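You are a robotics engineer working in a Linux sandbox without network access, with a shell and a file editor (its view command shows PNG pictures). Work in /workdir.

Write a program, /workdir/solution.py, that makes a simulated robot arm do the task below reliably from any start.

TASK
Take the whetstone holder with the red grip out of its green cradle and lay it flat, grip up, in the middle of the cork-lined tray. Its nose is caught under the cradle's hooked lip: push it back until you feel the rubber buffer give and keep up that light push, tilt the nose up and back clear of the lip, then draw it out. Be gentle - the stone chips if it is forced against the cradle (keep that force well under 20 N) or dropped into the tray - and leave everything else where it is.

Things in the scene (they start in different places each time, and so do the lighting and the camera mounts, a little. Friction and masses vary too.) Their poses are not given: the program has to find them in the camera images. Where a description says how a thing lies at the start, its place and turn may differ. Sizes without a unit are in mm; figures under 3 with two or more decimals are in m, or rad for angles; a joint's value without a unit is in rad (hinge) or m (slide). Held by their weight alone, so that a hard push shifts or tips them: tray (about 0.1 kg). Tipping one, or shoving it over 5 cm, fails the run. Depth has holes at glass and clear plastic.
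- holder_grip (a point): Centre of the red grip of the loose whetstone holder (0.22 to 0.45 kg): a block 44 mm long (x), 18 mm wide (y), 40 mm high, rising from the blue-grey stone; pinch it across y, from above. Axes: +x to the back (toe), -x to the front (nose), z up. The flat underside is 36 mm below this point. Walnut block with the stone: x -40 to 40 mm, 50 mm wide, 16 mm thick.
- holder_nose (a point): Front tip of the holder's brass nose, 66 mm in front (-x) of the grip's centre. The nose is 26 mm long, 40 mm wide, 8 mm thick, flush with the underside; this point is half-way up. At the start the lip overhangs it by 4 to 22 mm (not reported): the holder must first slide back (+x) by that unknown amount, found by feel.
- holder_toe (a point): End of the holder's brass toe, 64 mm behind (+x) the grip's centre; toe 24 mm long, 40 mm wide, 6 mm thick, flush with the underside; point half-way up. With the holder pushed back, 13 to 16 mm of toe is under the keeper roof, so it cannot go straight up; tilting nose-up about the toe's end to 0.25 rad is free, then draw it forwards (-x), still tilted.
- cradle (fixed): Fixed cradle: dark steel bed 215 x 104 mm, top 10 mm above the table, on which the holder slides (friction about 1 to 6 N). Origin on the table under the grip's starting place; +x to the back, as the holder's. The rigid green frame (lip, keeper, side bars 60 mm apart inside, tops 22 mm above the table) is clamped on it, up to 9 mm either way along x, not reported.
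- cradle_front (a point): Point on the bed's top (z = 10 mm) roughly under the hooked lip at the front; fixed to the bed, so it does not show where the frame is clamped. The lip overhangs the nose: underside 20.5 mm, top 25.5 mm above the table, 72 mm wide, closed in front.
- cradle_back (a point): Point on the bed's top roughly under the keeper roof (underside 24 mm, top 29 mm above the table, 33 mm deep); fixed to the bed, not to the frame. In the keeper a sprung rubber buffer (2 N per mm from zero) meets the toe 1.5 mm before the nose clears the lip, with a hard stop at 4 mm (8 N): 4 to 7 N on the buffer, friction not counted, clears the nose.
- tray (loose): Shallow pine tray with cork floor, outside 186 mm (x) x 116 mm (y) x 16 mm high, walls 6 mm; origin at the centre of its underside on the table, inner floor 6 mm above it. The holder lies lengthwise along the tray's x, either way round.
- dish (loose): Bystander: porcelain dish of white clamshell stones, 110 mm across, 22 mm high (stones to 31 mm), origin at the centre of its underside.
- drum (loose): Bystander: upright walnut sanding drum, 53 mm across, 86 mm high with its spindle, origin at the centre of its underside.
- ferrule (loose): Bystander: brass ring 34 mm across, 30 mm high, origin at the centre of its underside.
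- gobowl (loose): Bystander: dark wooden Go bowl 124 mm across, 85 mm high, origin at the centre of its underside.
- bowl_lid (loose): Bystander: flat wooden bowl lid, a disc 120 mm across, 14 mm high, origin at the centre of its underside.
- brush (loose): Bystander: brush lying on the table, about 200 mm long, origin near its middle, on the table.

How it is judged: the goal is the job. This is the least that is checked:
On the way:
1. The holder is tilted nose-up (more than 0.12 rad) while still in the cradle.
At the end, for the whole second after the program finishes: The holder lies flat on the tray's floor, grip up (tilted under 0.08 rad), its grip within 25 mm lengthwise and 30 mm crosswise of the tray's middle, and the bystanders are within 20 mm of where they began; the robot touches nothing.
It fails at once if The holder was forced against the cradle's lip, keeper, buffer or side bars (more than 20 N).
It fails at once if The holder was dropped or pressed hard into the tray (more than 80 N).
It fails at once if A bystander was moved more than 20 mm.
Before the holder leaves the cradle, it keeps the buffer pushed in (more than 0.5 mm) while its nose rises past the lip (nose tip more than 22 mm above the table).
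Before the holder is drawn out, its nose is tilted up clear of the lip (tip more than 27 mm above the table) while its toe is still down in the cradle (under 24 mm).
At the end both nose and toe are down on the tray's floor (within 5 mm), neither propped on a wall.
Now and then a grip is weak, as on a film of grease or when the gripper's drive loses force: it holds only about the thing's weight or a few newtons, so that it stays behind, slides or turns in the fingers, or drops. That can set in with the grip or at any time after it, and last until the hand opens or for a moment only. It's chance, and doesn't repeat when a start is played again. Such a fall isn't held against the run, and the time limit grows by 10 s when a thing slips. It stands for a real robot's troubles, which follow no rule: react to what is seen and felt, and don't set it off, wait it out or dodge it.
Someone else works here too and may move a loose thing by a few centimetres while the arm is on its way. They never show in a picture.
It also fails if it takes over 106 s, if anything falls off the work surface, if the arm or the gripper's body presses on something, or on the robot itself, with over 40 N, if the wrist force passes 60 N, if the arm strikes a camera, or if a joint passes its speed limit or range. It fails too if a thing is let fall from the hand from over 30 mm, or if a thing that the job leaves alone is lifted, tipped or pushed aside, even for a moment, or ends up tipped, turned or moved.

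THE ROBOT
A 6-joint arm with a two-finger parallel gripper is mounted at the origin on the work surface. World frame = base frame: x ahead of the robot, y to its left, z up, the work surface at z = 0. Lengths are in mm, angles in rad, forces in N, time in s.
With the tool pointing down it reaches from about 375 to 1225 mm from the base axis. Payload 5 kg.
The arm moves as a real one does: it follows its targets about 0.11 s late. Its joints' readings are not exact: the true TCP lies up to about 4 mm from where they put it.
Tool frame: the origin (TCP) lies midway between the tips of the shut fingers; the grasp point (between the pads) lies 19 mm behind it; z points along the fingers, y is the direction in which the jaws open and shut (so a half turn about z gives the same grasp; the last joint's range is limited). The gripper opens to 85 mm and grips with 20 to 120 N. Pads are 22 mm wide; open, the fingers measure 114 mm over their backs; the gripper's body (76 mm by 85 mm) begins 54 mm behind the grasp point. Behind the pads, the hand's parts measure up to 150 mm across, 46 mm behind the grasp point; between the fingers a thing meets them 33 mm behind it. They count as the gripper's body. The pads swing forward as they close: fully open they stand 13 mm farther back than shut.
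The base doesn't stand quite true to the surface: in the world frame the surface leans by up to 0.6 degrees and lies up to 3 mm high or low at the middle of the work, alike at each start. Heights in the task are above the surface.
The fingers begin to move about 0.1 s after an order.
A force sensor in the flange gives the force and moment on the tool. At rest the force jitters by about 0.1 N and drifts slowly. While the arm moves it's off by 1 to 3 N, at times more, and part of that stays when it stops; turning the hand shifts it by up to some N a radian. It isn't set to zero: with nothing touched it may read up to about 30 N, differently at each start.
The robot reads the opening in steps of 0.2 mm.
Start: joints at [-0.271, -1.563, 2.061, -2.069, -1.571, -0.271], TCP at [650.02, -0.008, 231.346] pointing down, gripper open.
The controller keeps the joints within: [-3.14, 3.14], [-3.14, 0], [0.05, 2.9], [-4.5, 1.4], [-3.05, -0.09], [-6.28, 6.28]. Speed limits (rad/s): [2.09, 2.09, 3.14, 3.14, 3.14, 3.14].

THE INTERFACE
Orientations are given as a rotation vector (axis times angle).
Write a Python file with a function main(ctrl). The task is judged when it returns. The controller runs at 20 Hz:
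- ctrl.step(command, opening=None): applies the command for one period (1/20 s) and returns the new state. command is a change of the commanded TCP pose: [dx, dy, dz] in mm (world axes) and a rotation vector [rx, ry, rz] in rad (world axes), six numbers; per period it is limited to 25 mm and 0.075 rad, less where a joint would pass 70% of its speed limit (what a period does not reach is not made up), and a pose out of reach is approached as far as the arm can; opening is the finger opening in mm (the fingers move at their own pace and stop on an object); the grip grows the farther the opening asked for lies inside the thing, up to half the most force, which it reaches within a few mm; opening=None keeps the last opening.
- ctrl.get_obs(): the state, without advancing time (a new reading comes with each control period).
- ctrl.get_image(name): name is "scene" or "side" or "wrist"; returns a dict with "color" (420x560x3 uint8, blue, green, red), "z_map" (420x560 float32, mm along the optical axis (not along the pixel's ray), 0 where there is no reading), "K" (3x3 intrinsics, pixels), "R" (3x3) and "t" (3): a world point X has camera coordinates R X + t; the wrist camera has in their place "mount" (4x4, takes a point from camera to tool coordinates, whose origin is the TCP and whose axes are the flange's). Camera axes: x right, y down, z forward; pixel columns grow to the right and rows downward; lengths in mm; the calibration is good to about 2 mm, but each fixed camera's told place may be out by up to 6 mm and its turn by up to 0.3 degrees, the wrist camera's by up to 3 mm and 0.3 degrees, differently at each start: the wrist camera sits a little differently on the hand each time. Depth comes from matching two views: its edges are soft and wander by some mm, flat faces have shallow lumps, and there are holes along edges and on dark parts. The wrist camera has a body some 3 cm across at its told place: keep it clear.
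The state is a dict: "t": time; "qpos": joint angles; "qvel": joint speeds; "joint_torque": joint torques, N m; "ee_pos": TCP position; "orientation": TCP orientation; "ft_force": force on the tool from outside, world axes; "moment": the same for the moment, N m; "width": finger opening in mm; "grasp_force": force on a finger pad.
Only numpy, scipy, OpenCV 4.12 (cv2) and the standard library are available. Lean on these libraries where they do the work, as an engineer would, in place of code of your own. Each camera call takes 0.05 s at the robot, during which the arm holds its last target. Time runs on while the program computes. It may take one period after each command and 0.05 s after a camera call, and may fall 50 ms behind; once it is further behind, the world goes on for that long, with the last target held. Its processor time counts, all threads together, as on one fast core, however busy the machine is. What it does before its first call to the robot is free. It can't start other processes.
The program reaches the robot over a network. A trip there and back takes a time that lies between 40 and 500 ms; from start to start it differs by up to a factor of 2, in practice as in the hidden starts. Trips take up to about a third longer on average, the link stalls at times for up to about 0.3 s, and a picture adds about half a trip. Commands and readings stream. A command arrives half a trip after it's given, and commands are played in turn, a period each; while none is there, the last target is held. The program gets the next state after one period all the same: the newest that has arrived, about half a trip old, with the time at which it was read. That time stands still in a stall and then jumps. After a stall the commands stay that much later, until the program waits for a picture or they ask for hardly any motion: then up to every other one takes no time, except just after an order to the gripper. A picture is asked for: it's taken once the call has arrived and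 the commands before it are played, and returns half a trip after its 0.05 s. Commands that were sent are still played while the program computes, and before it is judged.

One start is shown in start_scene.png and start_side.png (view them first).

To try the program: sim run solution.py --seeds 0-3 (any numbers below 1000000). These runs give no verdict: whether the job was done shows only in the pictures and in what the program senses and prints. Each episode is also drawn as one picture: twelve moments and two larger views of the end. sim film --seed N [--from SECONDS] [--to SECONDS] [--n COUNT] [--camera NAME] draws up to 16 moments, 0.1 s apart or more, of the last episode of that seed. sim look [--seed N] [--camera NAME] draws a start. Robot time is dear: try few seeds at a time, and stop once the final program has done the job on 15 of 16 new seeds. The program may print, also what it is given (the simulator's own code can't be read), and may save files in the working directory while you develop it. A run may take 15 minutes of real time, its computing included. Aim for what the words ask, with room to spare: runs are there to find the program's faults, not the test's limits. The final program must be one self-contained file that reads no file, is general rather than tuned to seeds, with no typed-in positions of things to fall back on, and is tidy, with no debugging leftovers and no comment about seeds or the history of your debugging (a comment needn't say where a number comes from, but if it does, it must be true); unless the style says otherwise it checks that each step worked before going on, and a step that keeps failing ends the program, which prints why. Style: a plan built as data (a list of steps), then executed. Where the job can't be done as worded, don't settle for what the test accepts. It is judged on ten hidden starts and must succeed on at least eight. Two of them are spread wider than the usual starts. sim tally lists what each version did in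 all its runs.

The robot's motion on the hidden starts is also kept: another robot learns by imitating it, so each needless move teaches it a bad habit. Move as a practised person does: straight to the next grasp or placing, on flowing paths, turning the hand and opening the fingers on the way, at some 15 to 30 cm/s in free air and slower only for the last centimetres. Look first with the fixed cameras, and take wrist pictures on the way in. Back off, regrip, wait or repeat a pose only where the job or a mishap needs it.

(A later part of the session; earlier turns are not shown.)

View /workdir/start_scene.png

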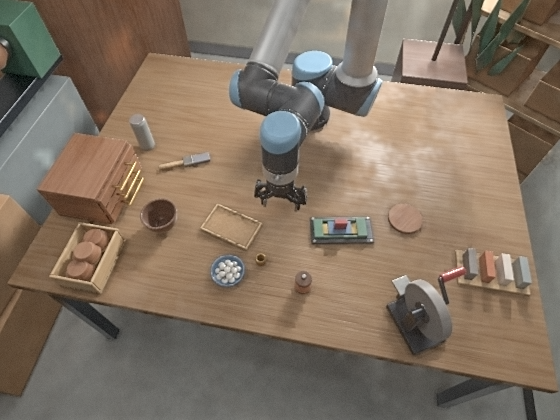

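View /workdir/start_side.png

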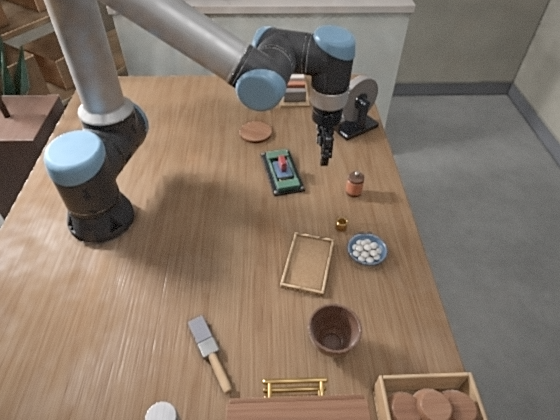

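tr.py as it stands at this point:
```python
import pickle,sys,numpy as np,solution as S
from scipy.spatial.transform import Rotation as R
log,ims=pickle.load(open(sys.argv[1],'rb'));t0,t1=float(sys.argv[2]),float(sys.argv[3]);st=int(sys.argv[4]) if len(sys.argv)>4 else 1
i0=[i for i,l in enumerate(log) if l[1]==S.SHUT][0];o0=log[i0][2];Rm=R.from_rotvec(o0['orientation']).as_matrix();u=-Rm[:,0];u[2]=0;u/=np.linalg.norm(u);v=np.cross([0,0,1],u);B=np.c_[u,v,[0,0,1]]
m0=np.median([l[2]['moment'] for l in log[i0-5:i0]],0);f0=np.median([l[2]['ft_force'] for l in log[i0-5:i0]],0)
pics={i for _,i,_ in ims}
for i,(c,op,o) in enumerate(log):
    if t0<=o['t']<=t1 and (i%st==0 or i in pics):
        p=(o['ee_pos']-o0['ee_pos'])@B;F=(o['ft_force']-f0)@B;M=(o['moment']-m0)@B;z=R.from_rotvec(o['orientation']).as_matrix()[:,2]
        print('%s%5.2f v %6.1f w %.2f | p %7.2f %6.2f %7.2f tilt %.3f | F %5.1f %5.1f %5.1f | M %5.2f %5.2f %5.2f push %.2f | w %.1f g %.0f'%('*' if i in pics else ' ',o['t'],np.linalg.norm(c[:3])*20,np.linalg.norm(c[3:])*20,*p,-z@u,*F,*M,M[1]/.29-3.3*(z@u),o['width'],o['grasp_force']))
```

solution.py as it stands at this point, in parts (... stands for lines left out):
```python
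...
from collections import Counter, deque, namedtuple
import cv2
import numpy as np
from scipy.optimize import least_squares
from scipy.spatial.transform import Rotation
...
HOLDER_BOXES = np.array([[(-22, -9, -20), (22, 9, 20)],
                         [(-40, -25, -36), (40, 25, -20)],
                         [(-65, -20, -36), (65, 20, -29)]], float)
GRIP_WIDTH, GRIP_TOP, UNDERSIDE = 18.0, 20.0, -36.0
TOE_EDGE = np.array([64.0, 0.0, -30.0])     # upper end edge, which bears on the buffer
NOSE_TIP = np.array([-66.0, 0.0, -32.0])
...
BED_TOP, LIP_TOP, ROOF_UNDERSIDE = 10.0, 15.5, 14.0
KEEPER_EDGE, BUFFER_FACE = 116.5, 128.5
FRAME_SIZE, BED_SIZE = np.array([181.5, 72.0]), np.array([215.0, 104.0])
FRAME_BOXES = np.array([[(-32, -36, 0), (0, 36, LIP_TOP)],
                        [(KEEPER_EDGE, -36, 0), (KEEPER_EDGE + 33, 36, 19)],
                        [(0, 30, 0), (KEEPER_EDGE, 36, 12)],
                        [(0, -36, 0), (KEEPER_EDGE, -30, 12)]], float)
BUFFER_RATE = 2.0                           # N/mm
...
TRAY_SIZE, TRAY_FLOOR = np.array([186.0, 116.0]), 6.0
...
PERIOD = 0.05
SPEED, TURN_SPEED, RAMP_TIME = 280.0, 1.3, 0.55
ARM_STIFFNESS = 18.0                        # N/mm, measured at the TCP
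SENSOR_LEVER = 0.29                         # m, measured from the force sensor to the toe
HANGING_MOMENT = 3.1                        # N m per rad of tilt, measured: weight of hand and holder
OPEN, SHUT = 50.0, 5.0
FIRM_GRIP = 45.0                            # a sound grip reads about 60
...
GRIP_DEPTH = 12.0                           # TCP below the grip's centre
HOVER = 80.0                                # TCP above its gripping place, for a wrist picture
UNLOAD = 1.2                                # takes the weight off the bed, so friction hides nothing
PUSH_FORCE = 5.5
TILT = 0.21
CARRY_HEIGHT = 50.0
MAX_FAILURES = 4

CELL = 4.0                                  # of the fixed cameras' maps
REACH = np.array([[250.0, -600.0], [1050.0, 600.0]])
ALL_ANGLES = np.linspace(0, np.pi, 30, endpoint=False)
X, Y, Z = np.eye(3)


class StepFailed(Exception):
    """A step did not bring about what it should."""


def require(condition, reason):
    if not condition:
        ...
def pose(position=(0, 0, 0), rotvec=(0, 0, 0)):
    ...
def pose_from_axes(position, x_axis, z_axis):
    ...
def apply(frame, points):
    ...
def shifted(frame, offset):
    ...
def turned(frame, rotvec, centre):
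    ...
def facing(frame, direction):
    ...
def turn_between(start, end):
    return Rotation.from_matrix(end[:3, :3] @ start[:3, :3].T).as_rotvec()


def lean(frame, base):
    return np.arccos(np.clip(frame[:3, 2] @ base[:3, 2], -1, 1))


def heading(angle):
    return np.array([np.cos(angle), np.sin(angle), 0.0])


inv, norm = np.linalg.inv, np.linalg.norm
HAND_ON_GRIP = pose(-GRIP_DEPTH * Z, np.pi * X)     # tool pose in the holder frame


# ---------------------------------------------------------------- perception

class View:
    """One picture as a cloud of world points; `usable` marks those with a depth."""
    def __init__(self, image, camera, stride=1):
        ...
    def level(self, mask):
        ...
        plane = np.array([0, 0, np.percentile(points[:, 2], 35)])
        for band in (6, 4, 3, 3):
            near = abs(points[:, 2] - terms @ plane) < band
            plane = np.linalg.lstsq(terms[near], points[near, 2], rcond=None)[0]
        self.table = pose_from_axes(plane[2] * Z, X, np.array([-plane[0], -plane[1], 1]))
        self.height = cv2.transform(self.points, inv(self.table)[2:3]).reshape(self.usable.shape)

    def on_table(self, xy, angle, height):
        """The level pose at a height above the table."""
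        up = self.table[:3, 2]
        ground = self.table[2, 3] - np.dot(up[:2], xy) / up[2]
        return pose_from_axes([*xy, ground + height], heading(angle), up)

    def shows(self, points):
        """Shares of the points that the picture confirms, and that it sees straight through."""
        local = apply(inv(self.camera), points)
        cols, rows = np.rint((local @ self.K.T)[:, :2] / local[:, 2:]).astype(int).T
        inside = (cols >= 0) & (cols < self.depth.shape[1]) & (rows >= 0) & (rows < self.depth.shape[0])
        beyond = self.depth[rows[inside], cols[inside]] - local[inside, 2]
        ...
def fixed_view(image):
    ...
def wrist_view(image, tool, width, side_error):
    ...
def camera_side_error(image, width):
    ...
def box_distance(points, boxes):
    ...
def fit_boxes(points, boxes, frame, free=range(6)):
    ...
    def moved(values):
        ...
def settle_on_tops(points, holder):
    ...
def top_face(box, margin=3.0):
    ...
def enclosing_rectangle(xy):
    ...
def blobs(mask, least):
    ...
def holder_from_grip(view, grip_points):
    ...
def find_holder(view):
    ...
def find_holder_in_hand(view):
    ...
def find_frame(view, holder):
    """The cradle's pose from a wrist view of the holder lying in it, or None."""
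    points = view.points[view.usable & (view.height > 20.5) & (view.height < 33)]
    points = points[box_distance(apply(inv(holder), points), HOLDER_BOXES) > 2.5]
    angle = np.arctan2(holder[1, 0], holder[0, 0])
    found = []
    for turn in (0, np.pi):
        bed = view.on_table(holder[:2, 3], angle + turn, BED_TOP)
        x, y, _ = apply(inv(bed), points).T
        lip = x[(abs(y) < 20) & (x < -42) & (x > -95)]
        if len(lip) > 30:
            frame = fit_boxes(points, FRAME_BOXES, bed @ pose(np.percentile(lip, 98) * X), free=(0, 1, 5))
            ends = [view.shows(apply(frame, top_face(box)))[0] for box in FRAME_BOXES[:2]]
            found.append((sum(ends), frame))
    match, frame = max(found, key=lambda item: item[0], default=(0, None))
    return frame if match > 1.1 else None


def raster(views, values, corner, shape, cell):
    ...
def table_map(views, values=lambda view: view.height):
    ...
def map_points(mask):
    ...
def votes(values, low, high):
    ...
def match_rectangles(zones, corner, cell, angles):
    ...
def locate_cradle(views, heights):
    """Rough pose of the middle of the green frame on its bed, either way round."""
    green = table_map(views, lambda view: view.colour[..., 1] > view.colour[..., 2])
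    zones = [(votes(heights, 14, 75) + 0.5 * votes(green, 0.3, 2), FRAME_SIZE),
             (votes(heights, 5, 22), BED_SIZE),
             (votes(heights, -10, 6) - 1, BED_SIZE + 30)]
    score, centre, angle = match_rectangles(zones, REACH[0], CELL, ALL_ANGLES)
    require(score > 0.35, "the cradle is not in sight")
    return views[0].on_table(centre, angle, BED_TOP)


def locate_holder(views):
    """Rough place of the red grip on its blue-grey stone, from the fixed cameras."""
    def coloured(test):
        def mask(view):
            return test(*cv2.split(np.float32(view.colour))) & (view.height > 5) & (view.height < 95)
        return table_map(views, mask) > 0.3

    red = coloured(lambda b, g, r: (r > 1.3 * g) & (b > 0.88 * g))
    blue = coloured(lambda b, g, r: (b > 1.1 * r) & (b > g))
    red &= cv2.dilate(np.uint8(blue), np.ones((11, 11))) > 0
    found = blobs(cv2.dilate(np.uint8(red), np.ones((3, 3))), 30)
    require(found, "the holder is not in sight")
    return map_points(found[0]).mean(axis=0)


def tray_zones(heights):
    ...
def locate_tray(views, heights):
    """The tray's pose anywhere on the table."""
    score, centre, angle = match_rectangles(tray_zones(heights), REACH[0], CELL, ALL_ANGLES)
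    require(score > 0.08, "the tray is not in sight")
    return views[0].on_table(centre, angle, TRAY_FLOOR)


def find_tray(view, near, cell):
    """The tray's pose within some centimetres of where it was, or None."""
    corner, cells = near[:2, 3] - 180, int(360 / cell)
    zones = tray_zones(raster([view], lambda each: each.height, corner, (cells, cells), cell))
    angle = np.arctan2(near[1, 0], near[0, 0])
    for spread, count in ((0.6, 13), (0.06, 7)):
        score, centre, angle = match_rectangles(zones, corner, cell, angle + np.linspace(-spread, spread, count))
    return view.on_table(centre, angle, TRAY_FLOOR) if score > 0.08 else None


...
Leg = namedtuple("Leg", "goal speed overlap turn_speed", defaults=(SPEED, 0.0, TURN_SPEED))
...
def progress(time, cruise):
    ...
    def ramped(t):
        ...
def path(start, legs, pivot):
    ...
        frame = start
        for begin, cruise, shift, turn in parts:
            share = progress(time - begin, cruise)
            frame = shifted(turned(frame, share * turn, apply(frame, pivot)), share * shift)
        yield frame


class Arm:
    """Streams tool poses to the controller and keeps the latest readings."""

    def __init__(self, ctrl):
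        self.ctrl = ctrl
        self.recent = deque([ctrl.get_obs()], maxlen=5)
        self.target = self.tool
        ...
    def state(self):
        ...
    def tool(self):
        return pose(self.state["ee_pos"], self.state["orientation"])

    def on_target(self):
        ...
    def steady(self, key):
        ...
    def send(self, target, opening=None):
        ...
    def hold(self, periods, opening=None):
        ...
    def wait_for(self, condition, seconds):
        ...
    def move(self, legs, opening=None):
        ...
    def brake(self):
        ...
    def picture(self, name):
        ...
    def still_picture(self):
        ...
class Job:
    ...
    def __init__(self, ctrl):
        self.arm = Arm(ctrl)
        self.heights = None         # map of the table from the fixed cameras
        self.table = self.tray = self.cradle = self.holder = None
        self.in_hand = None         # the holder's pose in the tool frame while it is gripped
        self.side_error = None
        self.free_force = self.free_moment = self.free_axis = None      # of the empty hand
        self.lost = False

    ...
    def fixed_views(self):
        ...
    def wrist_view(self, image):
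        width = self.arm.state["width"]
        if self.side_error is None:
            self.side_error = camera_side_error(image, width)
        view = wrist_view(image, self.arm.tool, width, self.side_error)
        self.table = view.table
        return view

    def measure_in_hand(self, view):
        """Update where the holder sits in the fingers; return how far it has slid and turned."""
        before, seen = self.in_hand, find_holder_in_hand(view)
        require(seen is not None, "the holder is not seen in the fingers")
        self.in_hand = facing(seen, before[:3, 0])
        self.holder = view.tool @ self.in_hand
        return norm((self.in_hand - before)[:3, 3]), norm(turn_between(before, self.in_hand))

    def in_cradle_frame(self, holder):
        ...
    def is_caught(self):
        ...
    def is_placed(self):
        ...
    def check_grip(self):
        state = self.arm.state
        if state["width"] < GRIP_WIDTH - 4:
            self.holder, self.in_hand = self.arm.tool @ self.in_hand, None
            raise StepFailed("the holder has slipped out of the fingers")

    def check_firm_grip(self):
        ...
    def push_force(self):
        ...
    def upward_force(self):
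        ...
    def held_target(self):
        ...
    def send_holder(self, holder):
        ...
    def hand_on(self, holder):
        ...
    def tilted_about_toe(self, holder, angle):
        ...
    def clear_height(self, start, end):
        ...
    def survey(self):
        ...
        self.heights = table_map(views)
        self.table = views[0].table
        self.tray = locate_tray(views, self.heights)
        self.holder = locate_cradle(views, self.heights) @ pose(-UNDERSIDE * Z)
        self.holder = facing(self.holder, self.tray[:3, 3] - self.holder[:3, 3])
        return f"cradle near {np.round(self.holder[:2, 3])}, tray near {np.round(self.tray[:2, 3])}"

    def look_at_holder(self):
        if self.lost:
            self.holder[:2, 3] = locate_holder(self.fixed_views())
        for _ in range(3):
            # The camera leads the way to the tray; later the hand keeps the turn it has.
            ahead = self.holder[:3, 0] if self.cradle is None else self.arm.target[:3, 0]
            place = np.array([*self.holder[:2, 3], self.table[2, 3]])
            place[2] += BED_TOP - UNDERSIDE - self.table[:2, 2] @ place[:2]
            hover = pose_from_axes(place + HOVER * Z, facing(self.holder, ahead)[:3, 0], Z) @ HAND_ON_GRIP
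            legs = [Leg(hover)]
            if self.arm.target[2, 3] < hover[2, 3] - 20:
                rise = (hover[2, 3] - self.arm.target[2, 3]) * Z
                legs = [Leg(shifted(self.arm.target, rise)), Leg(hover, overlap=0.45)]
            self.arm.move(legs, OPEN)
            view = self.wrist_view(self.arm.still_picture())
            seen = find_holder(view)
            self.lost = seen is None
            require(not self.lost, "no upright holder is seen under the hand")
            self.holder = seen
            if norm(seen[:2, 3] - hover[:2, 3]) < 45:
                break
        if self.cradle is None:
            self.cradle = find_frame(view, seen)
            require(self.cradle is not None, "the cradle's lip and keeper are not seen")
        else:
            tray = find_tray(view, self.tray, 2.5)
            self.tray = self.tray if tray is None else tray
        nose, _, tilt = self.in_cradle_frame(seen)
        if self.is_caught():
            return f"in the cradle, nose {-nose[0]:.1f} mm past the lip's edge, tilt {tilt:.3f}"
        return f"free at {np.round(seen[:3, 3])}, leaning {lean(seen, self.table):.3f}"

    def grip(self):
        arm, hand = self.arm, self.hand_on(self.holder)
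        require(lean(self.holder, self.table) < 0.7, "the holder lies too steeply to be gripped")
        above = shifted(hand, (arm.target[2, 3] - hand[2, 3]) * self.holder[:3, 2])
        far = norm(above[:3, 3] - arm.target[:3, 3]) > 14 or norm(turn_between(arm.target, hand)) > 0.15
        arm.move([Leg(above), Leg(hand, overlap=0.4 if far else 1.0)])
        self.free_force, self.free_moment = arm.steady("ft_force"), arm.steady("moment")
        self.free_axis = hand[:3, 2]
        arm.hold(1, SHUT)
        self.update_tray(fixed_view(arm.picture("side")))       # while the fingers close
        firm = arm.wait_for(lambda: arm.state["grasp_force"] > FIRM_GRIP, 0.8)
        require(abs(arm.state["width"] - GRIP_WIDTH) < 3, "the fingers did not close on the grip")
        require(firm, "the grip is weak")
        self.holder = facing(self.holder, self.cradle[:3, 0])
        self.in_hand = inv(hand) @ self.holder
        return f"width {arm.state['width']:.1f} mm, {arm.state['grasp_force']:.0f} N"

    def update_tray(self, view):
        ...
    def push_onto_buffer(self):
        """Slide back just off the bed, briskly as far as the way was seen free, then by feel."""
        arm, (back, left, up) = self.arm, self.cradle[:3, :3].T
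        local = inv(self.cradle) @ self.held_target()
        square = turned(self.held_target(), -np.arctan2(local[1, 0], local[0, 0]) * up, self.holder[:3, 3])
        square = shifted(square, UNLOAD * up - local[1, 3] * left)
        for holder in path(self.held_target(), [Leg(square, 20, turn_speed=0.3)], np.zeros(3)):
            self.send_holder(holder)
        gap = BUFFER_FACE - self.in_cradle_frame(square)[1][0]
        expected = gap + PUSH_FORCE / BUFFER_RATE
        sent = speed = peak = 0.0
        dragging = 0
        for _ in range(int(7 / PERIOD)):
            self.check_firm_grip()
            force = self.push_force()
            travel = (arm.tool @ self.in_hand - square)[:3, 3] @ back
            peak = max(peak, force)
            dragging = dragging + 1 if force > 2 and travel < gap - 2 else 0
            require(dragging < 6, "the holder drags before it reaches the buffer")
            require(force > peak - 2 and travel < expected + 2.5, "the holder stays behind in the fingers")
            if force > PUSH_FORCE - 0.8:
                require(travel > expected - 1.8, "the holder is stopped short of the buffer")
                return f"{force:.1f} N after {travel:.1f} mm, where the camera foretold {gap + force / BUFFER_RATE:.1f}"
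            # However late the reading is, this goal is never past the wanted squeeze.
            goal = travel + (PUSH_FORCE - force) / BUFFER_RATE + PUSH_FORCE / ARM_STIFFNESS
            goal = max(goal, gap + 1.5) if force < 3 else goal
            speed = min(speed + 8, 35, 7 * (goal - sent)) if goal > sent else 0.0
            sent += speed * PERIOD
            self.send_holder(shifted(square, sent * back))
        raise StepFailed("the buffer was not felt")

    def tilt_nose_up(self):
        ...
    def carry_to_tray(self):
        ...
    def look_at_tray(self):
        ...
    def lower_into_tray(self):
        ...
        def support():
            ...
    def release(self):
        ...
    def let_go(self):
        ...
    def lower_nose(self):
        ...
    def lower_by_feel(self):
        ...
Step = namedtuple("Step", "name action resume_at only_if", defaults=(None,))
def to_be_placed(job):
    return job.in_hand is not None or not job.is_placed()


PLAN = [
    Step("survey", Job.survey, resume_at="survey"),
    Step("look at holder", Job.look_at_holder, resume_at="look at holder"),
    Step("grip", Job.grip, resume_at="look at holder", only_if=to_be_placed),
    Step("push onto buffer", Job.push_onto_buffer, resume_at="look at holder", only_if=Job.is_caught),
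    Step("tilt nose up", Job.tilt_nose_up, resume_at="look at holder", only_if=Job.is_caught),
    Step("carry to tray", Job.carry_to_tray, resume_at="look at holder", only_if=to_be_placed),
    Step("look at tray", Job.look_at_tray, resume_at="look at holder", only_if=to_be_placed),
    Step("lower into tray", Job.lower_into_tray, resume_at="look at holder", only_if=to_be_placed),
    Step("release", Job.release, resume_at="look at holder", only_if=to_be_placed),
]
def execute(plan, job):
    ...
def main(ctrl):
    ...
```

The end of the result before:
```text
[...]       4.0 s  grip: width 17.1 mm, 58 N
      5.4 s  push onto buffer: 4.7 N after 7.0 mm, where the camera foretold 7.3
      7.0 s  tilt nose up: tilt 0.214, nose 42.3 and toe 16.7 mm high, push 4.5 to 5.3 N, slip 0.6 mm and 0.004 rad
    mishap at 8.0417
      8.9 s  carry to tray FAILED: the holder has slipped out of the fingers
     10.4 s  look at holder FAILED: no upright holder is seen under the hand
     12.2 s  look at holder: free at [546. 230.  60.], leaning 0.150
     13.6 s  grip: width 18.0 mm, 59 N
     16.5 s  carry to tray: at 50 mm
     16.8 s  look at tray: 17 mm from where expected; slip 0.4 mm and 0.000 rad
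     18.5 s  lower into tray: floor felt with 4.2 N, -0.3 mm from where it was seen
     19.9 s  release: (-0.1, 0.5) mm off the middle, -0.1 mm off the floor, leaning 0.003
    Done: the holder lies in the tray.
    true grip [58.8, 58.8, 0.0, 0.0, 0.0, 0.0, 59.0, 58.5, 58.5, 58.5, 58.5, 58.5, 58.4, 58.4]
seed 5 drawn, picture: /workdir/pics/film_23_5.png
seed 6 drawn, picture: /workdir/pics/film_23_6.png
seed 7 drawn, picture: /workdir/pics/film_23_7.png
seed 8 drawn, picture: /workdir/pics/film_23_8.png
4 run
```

```bash
cd /workdir; python3 tr.py data/r_4924.pkl 4.3 5.3; python3 - <<'E'
import pickle,cv2,numpy as np
rows=[]
for f,ks in(('63271',(2,3,4)),('3175',(2,3,4))):
    log,ims=pickle.load(open(f'data/r_{f}.pkl','rb'));w=[i for n,_,i in ims if n=='wrist'];print([(i['obs']['t'],i['obs']['ee_pos'].round()) for i in w])
    rows.append(np.hstack([w[k]['color'] for k in ks]))
cv2.imwrite('m.png',np.vstack(rows))
E
```

View /workdir/m.png

```text
  4.31 v    0.4 w 0.00 | p    0.21  -0.44   -3.05 tilt -0.003 | F   0.6  -0.5   2.3 | M -0.06 -0.07  0.00 push -0.26 | w 17.1 g 60
  4.37 v    2.4 w 0.01 | p    0.21  -0.45   -3.05 tilt -0.003 | F   0.5  -0.5   2.4 | M -0.05 -0.05  0.01 push -0.17 | w 17.1 g 60
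  4.42 v    5.1 w 0.02 | p    0.21  -0.45   -3.05 tilt -0.003 | F   0.6  -0.7   2.4 | M -0.07 -0.06 -0.01 push -0.21 | w 17.1 g 60
  4.46 v    6.5 w 0.02 | p    0.21  -0.45   -3.05 tilt -0.003 | F   0.7  -0.7   1.7 | M -0.15 -0.09 -0.00 push -0.33 | w 17.1 g 60
  4.52 v    5.7 w 0.02 | p    0.17  -0.37   -3.06 tilt -0.003 | F   0.6  -0.5  -1.1 | M -0.14 -0.06  0.02 push -0.23 | w 17.8 g 25
  4.53 v    3.2 w 0.01 | p    0.15  -0.31   -3.08 tilt -0.003 | F   0.6  -0.4  -0.9 | M -0.13 -0.06  0.01 push -0.21 | w 17.8 g 16
  4.62 v    0.8 w 0.00 | p    0.12  -0.21   -2.83 tilt -0.003 | F   0.5  -0.8  -0.5 | M -0.12 -0.01  0.01 push -0.05 | w 17.8 g 10
  4.65 v    0.0 w 0.00 | p    0.12  -0.21   -2.66 tilt -0.003 | F   0.3  -0.8  -0.7 | M -0.12 -0.01  0.01 push -0.03 | w 17.8 g 10
  4.72 v    0.0 w 0.00 | p    0.12  -0.20   -2.33 tilt -0.003 | F   0.4  -0.8  -0.6 | M -0.07 -0.00  0.01 push -0.02 | w 17.8 g 10
  4.73 v    0.0 w 0.00 | p    0.12  -0.20   -2.27 tilt -0.003 | F   0.6  -0.8  -0.5 | M -0.08 -0.01  0.01 push -0.03 | w 17.8 g 10
  4.73 v    0.0 w 0.00 | p    0.12  -0.20   -2.27 tilt -0.003 | F   0.6  -0.8  -0.5 | M -0.08 -0.01  0.01 push -0.03 | w 17.8 g 10
* 5.15 v    0.0 w 0.00 | p    0.12  -0.19   -2.06 tilt -0.003 | F   0.6  -0.7  -1.1 | M -0.11 -0.02  0.00 push -0.09 | w 17.8 g 10
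  5.21 v    0.0 w 0.00 | p    0.12  -0.19   -2.06 tilt -0.003 | F   0.6  -0.8  -0.9 | M -0.11 -0.03  0.01 push -0.11 | w 17.8 g 10
  5.25 v    0.0 w 0.00 | p    0.12  -0.19   -2.06 tilt -0.003 | F   0.7  -0.7  -1.0 | M -0.11 -0.03  0.01 push -0.10 | w 17.8 g 10
  5.30 v    0.0 w 0.00 | p    0.12  -0.19   -2.06 tilt -0.003 | F   0.8  -0.8  -1.1 | M -0.11 -0.03  0.01 push -0.10 | w 17.8 g 10
[(2.9583, array([623., 249., 116.])), (7.975, array([627., 262.,  55.])), (11.2917, array([ 511., -108.,   78.])), (12.6083, array([ 511., -109.,  120.])), (14.4083, array([546., -16., 120.])), (17.7833, array([ 508., -113.,   77.])), (20.85, array([ 506., -127.,  114.]))]
[(2.7167, array([541., 252., 108.])), (7.0417, array([542., 258.,  53.])), (10.4333, array([541., 124., 119.])), (12.25, array([543., 233., 119.])), (16.825, array([ 527., -299.,   74.])), (19.8667, array([ 537., -286.,  113.]))]
```

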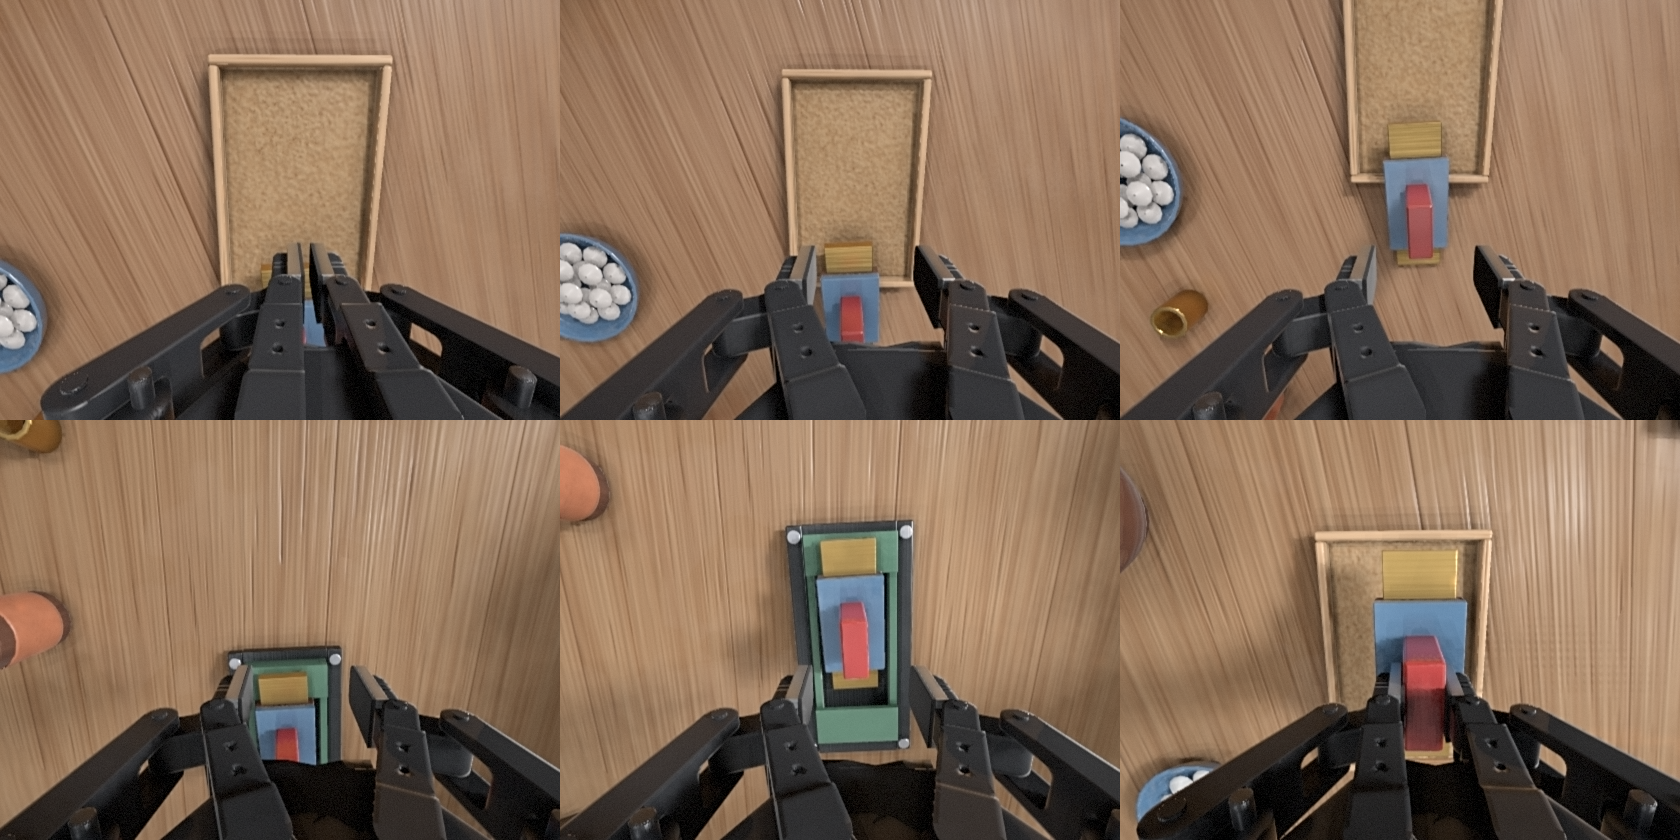

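```bash
cd /workdir; python3 - <<'E'
s=open('solution.py').read()
def rep(a,b):
    global s
    assert s.count(a)==1,a
    s=s.replace(a,b)
rep('''def locate_holder(views):
    """Rough place of the red grip on its blue-grey stone, from the fixed cameras."""''','''def locate_holder(views, near):
    """Rough place of the nearest red grip on a blue-grey stone; `near` itself if none is seen."""''')
rep('''    found = blobs(cv2.dilate(np.uint8(red), np.ones((3, 3))), 30)
    require(found, "the holder is not in sight")
    return map_points(found[0]).mean(axis=0)
''','''    places = [map_points(blob).mean(axis=0) for blob in blobs(cv2.dilate(np.uint8(red), np.ones((3, 3))), 30)]
    return min(places, key=lambda place: norm(place - near), default=near)
''')
rep('''            self.holder, self.in_hand = self.arm.tool @ self.in_hand, None
            raise''','''            self.holder, self.in_hand, self.lost = self.arm.tool @ self.in_hand, None, True
            raise''')
rep("        self.lost = False\n","        self.lost = False           # the holder has fallen, or was not where it was thought to be\n")
a=s.index("    def look_at_holder(");b=s.index("        if self.cradle is None:\n            self.cradle = find_frame")
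s=s[:a]+'''    def look_at_holder(self):
        view = self.look_between_fingers() or self.look_from_above()
        seen = self.holder
'''+s[b:]
rep('''    def measure_in_hand(''','''    def look_between_fingers(self):
        """Find a holder that was let go but still stands between the fingers. Returns the view, or None."""
        def within_reach(holder):
            x, y, z = apply(inv(self.arm.target), holder[:3, 3])
            return abs(x) < 20 and abs(y) < 8 and abs(z + GRIP_DEPTH) < 20 and abs(holder[:3, 1] @ across) > 0.99

        across = self.arm.target[:3, 1]
        if self.lost or not within_reach(self.holder):
            return None
        view = self.wrist_view(self.arm.still_picture())
        seen = find_holder(view)
        if seen is None or not within_reach(seen):
            return None
        self.holder = seen
        return view

    def look_from_above(self):
        """Move over the holder and find it in a wrist picture. Returns the view."""
        arm = self.arm
        if self.lost:
            self.holder[:2, 3] = locate_holder(self.fixed_views(), self.holder[:2, 3])
        for _ in range(3):
            # The camera leads the way to the tray; later the hand keeps the turn it has.
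            ahead = self.holder[:3, 0] if self.cradle is None else arm.target[:3, 0]
            ahead = facing(self.holder, ahead)[:3, 0]
            place = on_table(self.table, self.holder[:2, 3], 0, BED_TOP - UNDERSIDE + HOVER)[:3, 3]
            hover = pose_from_axes(place, ahead, Z) @ HAND_ON_GRIP
            rise = hover[2, 3] - arm.target[2, 3]
            legs = [Leg(shifted(arm.target, rise * Z))] if rise > 20 else []
            arm.move(legs + [Leg(hover, overlap=0.45)], OPEN)
            view = self.wrist_view(arm.still_picture())
            seen = find_holder(view)
            self.lost = seen is None
            if self.lost:
                self.holder = shifted(self.holder, -80 * hover[:3, 0])      # the camera's blind side
                raise StepFailed("no upright holder is seen under the hand")
            self.holder = seen
            if norm(seen[:2, 3] - hover[:2, 3]) < 45:
                break
        return view

    def measure_in_hand(''')
rep('''    def on_table(self, xy, angle, height):
        """The level pose at a height above the table."""
        up = self.table[:3, 2]
        ground = self.table[2, 3] - np.dot(up[:2], xy) / up[2]
        return pose_from_axes([*xy, ground + height], heading(angle), up)

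''','')
rep('''def heading(angle):
    return np.array([np.cos(angle), np.sin(angle), 0.0])
''','''def yaw(frame):
    return np.arctan2(frame[1, 0], frame[0, 0])


def on_table(table, xy, angle, height):
    """The level pose at a height above the table."""
    up = table[:3, 2]
    ground = table[2, 3] - np.dot(up[:2], xy) / up[2]
    return pose_from_axes([*xy, ground + height], (np.cos(angle), np.sin(angle), 0), up)
''')
s=s.replace("views[0].on_table(","on_table(views[0].table, ").replace("view.on_table(","on_table(view.table, ")
rep("    angle = np.arctan2(holder[1, 0], holder[0, 0])\n","");rep("angle + turn, BED_TOP","yaw(holder) + turn, BED_TOP")
rep("np.arctan2(near[1, 0], near[0, 0])","yaw(near)");rep("np.arctan2(local[1, 0], local[0, 0])","yaw(local)")
rep('''inv, norm = np.linalg.inv, np.linalg.norm
HAND''','HAND');rep("X, Y, Z = np.eye(3)\n","X, Y, Z = np.eye(3)\ninv, norm = np.linalg.inv, np.linalg.norm\n")
rep("self.free_axis = hand[:3, 2]",'self.free_axis = np.median([tool_pose(state)[:3, 2] for state in arm.recent], axis=0)')
rep('''        return pose(self.state["ee_pos"], self.state["orientation"])''','        return tool_pose(self.state)')
rep('''class Arm:''','''def tool_pose(state):
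    return pose(state["ee_pos"], state["orientation"])


class Arm:''')
open('solution.py','w').write(s)
E
cat > cases.json <<'E'
{"17627":["lower into tray",8,19.5,6],"4924":["tilt nose up",20,19.5,9999],"58784":["carry to tray",48,22,5],"147857":["push onto buffer",3,19.5,9999]}
E
cat solution.py rec.py mis.py > dev.py; sim run dev.py --seeds 1-4
```

```text
seed 1: stopped at 12.39 s: the force at the wrist passed 60 N (12.39 s, 0.17 s of it while the program computed)
  peaks (forces smoothed over 0.04 s; joint_speed as a share of its limit): {'wrist_N': 63.87, 'joint_speed': 0.48}
  printed:
    rec 17627
      0.5 s  survey: cradle near [470. 279.], tray near [ 451. -156.]
    CASE ['lower into tray', 8, 19.5, 6]
      3.0 s  look at holder: in the cradle, nose 14.5 mm past the lip's edge, tilt 0.000
      4.4 s  grip: width 17.1 mm, 59 N
      6.1 s  push onto buffer: 4.7 N after 15.1 mm, where the camera foretold 15.3
      7.9 s  tilt nose up: tilt 0.213, nose 42.8 and toe 17.2 mm high, push 4.6 to 5.4 N, slip 0.4 mm and 0.003 rad
     10.9 s  carry to tray: at 50 mm
     11.4 s  look at tray: 6 mm from where expected; slip 0.1 mm and 0.005 rad
    mishap at 11.7833
    true grip [59.1, 59.1, 0.0, 0.0]
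seed 2: ran (18.48 s, 0.22 s of it while the program computed)
  peaks (forces smoothed over 0.04 s; joint_speed as a share of its limit): {'wrist_N': 7.22, 'joint_speed': 0.49}; upsets: ['tray was moved 19 mm at 13.3 s']
  printed:
    rec 4924
      0.4 s  survey: cradle near [617. 215.], tray near [ 659. -201.]
    CASE ['tilt nose up', 20, 19.5, 9999]
      2.9 s  look at holder: in the cradle, nose 9.9 mm past the lip's edge, tilt 0.001
      4.2 s  grip: width 17.1 mm, 59 N
      5.8 s  push onto buffer: 4.8 N after 10.2 mm, where the camera foretold 10.8
    mishap at 6.75
      7.0 s  tilt nose up FAILED: the push on the buffer was lost
      8.0 s  look at holder: in the cradle, nose 2.1 mm past the lip's edge, tilt 0.122
      8.7 s  grip: width 18.0 mm, 59 N
      9.9 s  push onto buffer: 4.8 N after 3.7 mm, where the camera foretold 3.7
     11.1 s  tilt nose up: tilt 0.210, nose 42.3 and toe 17.2 mm high, push 4.8 to 5.3 N, slip 0.2 mm and 0.000 rad
     14.0 s  carry to tray: at 50 mm
     14.3 s  look at tray: 23 mm from where expected; slip 0.0 mm and 0.001 rad
     15.8 s  lower into tray: floor felt with 3.2 N, -0.1 mm from where it was seen
     17.1 s  release: (-0.5, 0.2) mm off the middle, 0.0 mm off the floor, leaning 0.001
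    Done: the holder lies in the tray.
    true grip [58.8, 58.7, 0.0, 0.0, 0.0, 58.7, 58.5, 58.5, 58.5, 58.6, 58.7, 58.7, 58.7, 58.7]
seed 3: ran (19.0 s, 0.29 s of it while the program computed)
  peaks (forces smoothed over 0.04 s; joint_speed as a share of its limit): {'wrist_N': 9.54, 'joint_speed': 0.52}; upsets: ['tray was moved 25 mm at 9.2 s']
  printed:
    rec 58784
      0.4 s  survey: cradle near [448. 214.], tray near [ 548. -225.]
    CASE ['carry to tray', 48, 22, 5]
      2.6 s  look at holder: in the cradle, nose 18.2 mm past the lip's edge, tilt -0.000
      3.9 s  grip: width 17.1 mm, 61 N
      5.6 s  push onto buffer: 4.7 N after 18.4 mm, where the camera foretold 19.1
      7.2 s  tilt nose up: tilt 0.208, nose 43.0 and toe 18.1 mm high, push 4.6 to 5.4 N, slip 0.1 mm and 0.002 rad
    mishap at 9.5917
     10.3 s  carry to tray FAILED: the holder has slipped out of the fingers
     12.5 s  look at holder: free at [ 533. -160.   51.], leaning 0.101
     13.6 s  grip: width 18.0 mm, 59 N
     14.7 s  carry to tray: at 50 mm
     15.2 s  look at tray: 10 mm from where expected; slip 2.5 mm and 0.011 rad
     16.2 s  lower into tray: floor felt with 5.5 N, +0.3 mm from where it was seen
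     17.6 s  release: (-2.5, -0.7) mm off the middle, 0.2 mm off the floor, leaning 0.002
    Done: the holder lies in the tray.
    true grip [59.1, 59.1, 0.0, 0.0, 0.0, 58.6, 58.5, 61.1, 61.1, 61.2, 61.2, 61.2, 61.2, 61.2]
seed 4: ran (21.11 s, 0.22 s of it while the program computed)
  peaks (forces smoothed over 0.04 s; joint_speed as a share of its limit): {'wrist_N': 6.03, 'joint_speed': 0.45}
  printed:
    rec 147857
      0.5 s  survey: cradle near [538. 126.], tray near [ 657. -197.]
    CASE ['push onto buffer', 3, 19.5, 9999]
      3.2 s  look at holder: in the cradle, nose 19.9 mm past the lip's edge, tilt 0.000
      4.8 s  grip: width 17.3 mm, 59 N
    mishap at 4.925
      6.9 s  push onto buffer FAILED: the holder stays behind in the fingers
      9.0 s  look at holder: in the cradle, nose 20.3 mm past the lip's edge, tilt 0.001
     10.2 s  grip: width 18.0 mm, 59 N
     12.1 s  push onto buffer: 4.8 N after 20.8 mm, where the camera foretold 21.2
     13.8 s  tilt nose up: tilt 0.212, nose 42.5 and toe 17.1 mm high, push 4.8 to 5.7 N, slip 0.4 mm and 0.002 rad
     16.5 s  carry to tray: at 50 mm
     16.9 s  look at tray: 8 mm from where expected; slip 0.0 mm and 0.003 rad
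     18.2 s  lower into tray: floor felt with 5.6 N, -0.1 mm from where it was seen
     19.7 s  release: (-0.1, -0.4) mm off the middle, 0.0 mm off the floor, leaning 0.002
    Done: the holder lies in the tray.
    true grip [58.9, 58.6, 0.0, 0.0, 0.0, 0.0, 0.0, 0.0, 0.0, 0.0, 0.0, 0.0, 0.0, 0.0]
seed 1 drawn, picture: /workdir/pics/film_27_1.png
seed 2 drawn, picture: /workdir/pics/film_27_2.png
seed 3 drawn, picture: /workdir/pics/film_27_3.png
seed 4 drawn, picture: /workdir/pics/film_27_4.png
4 run
```

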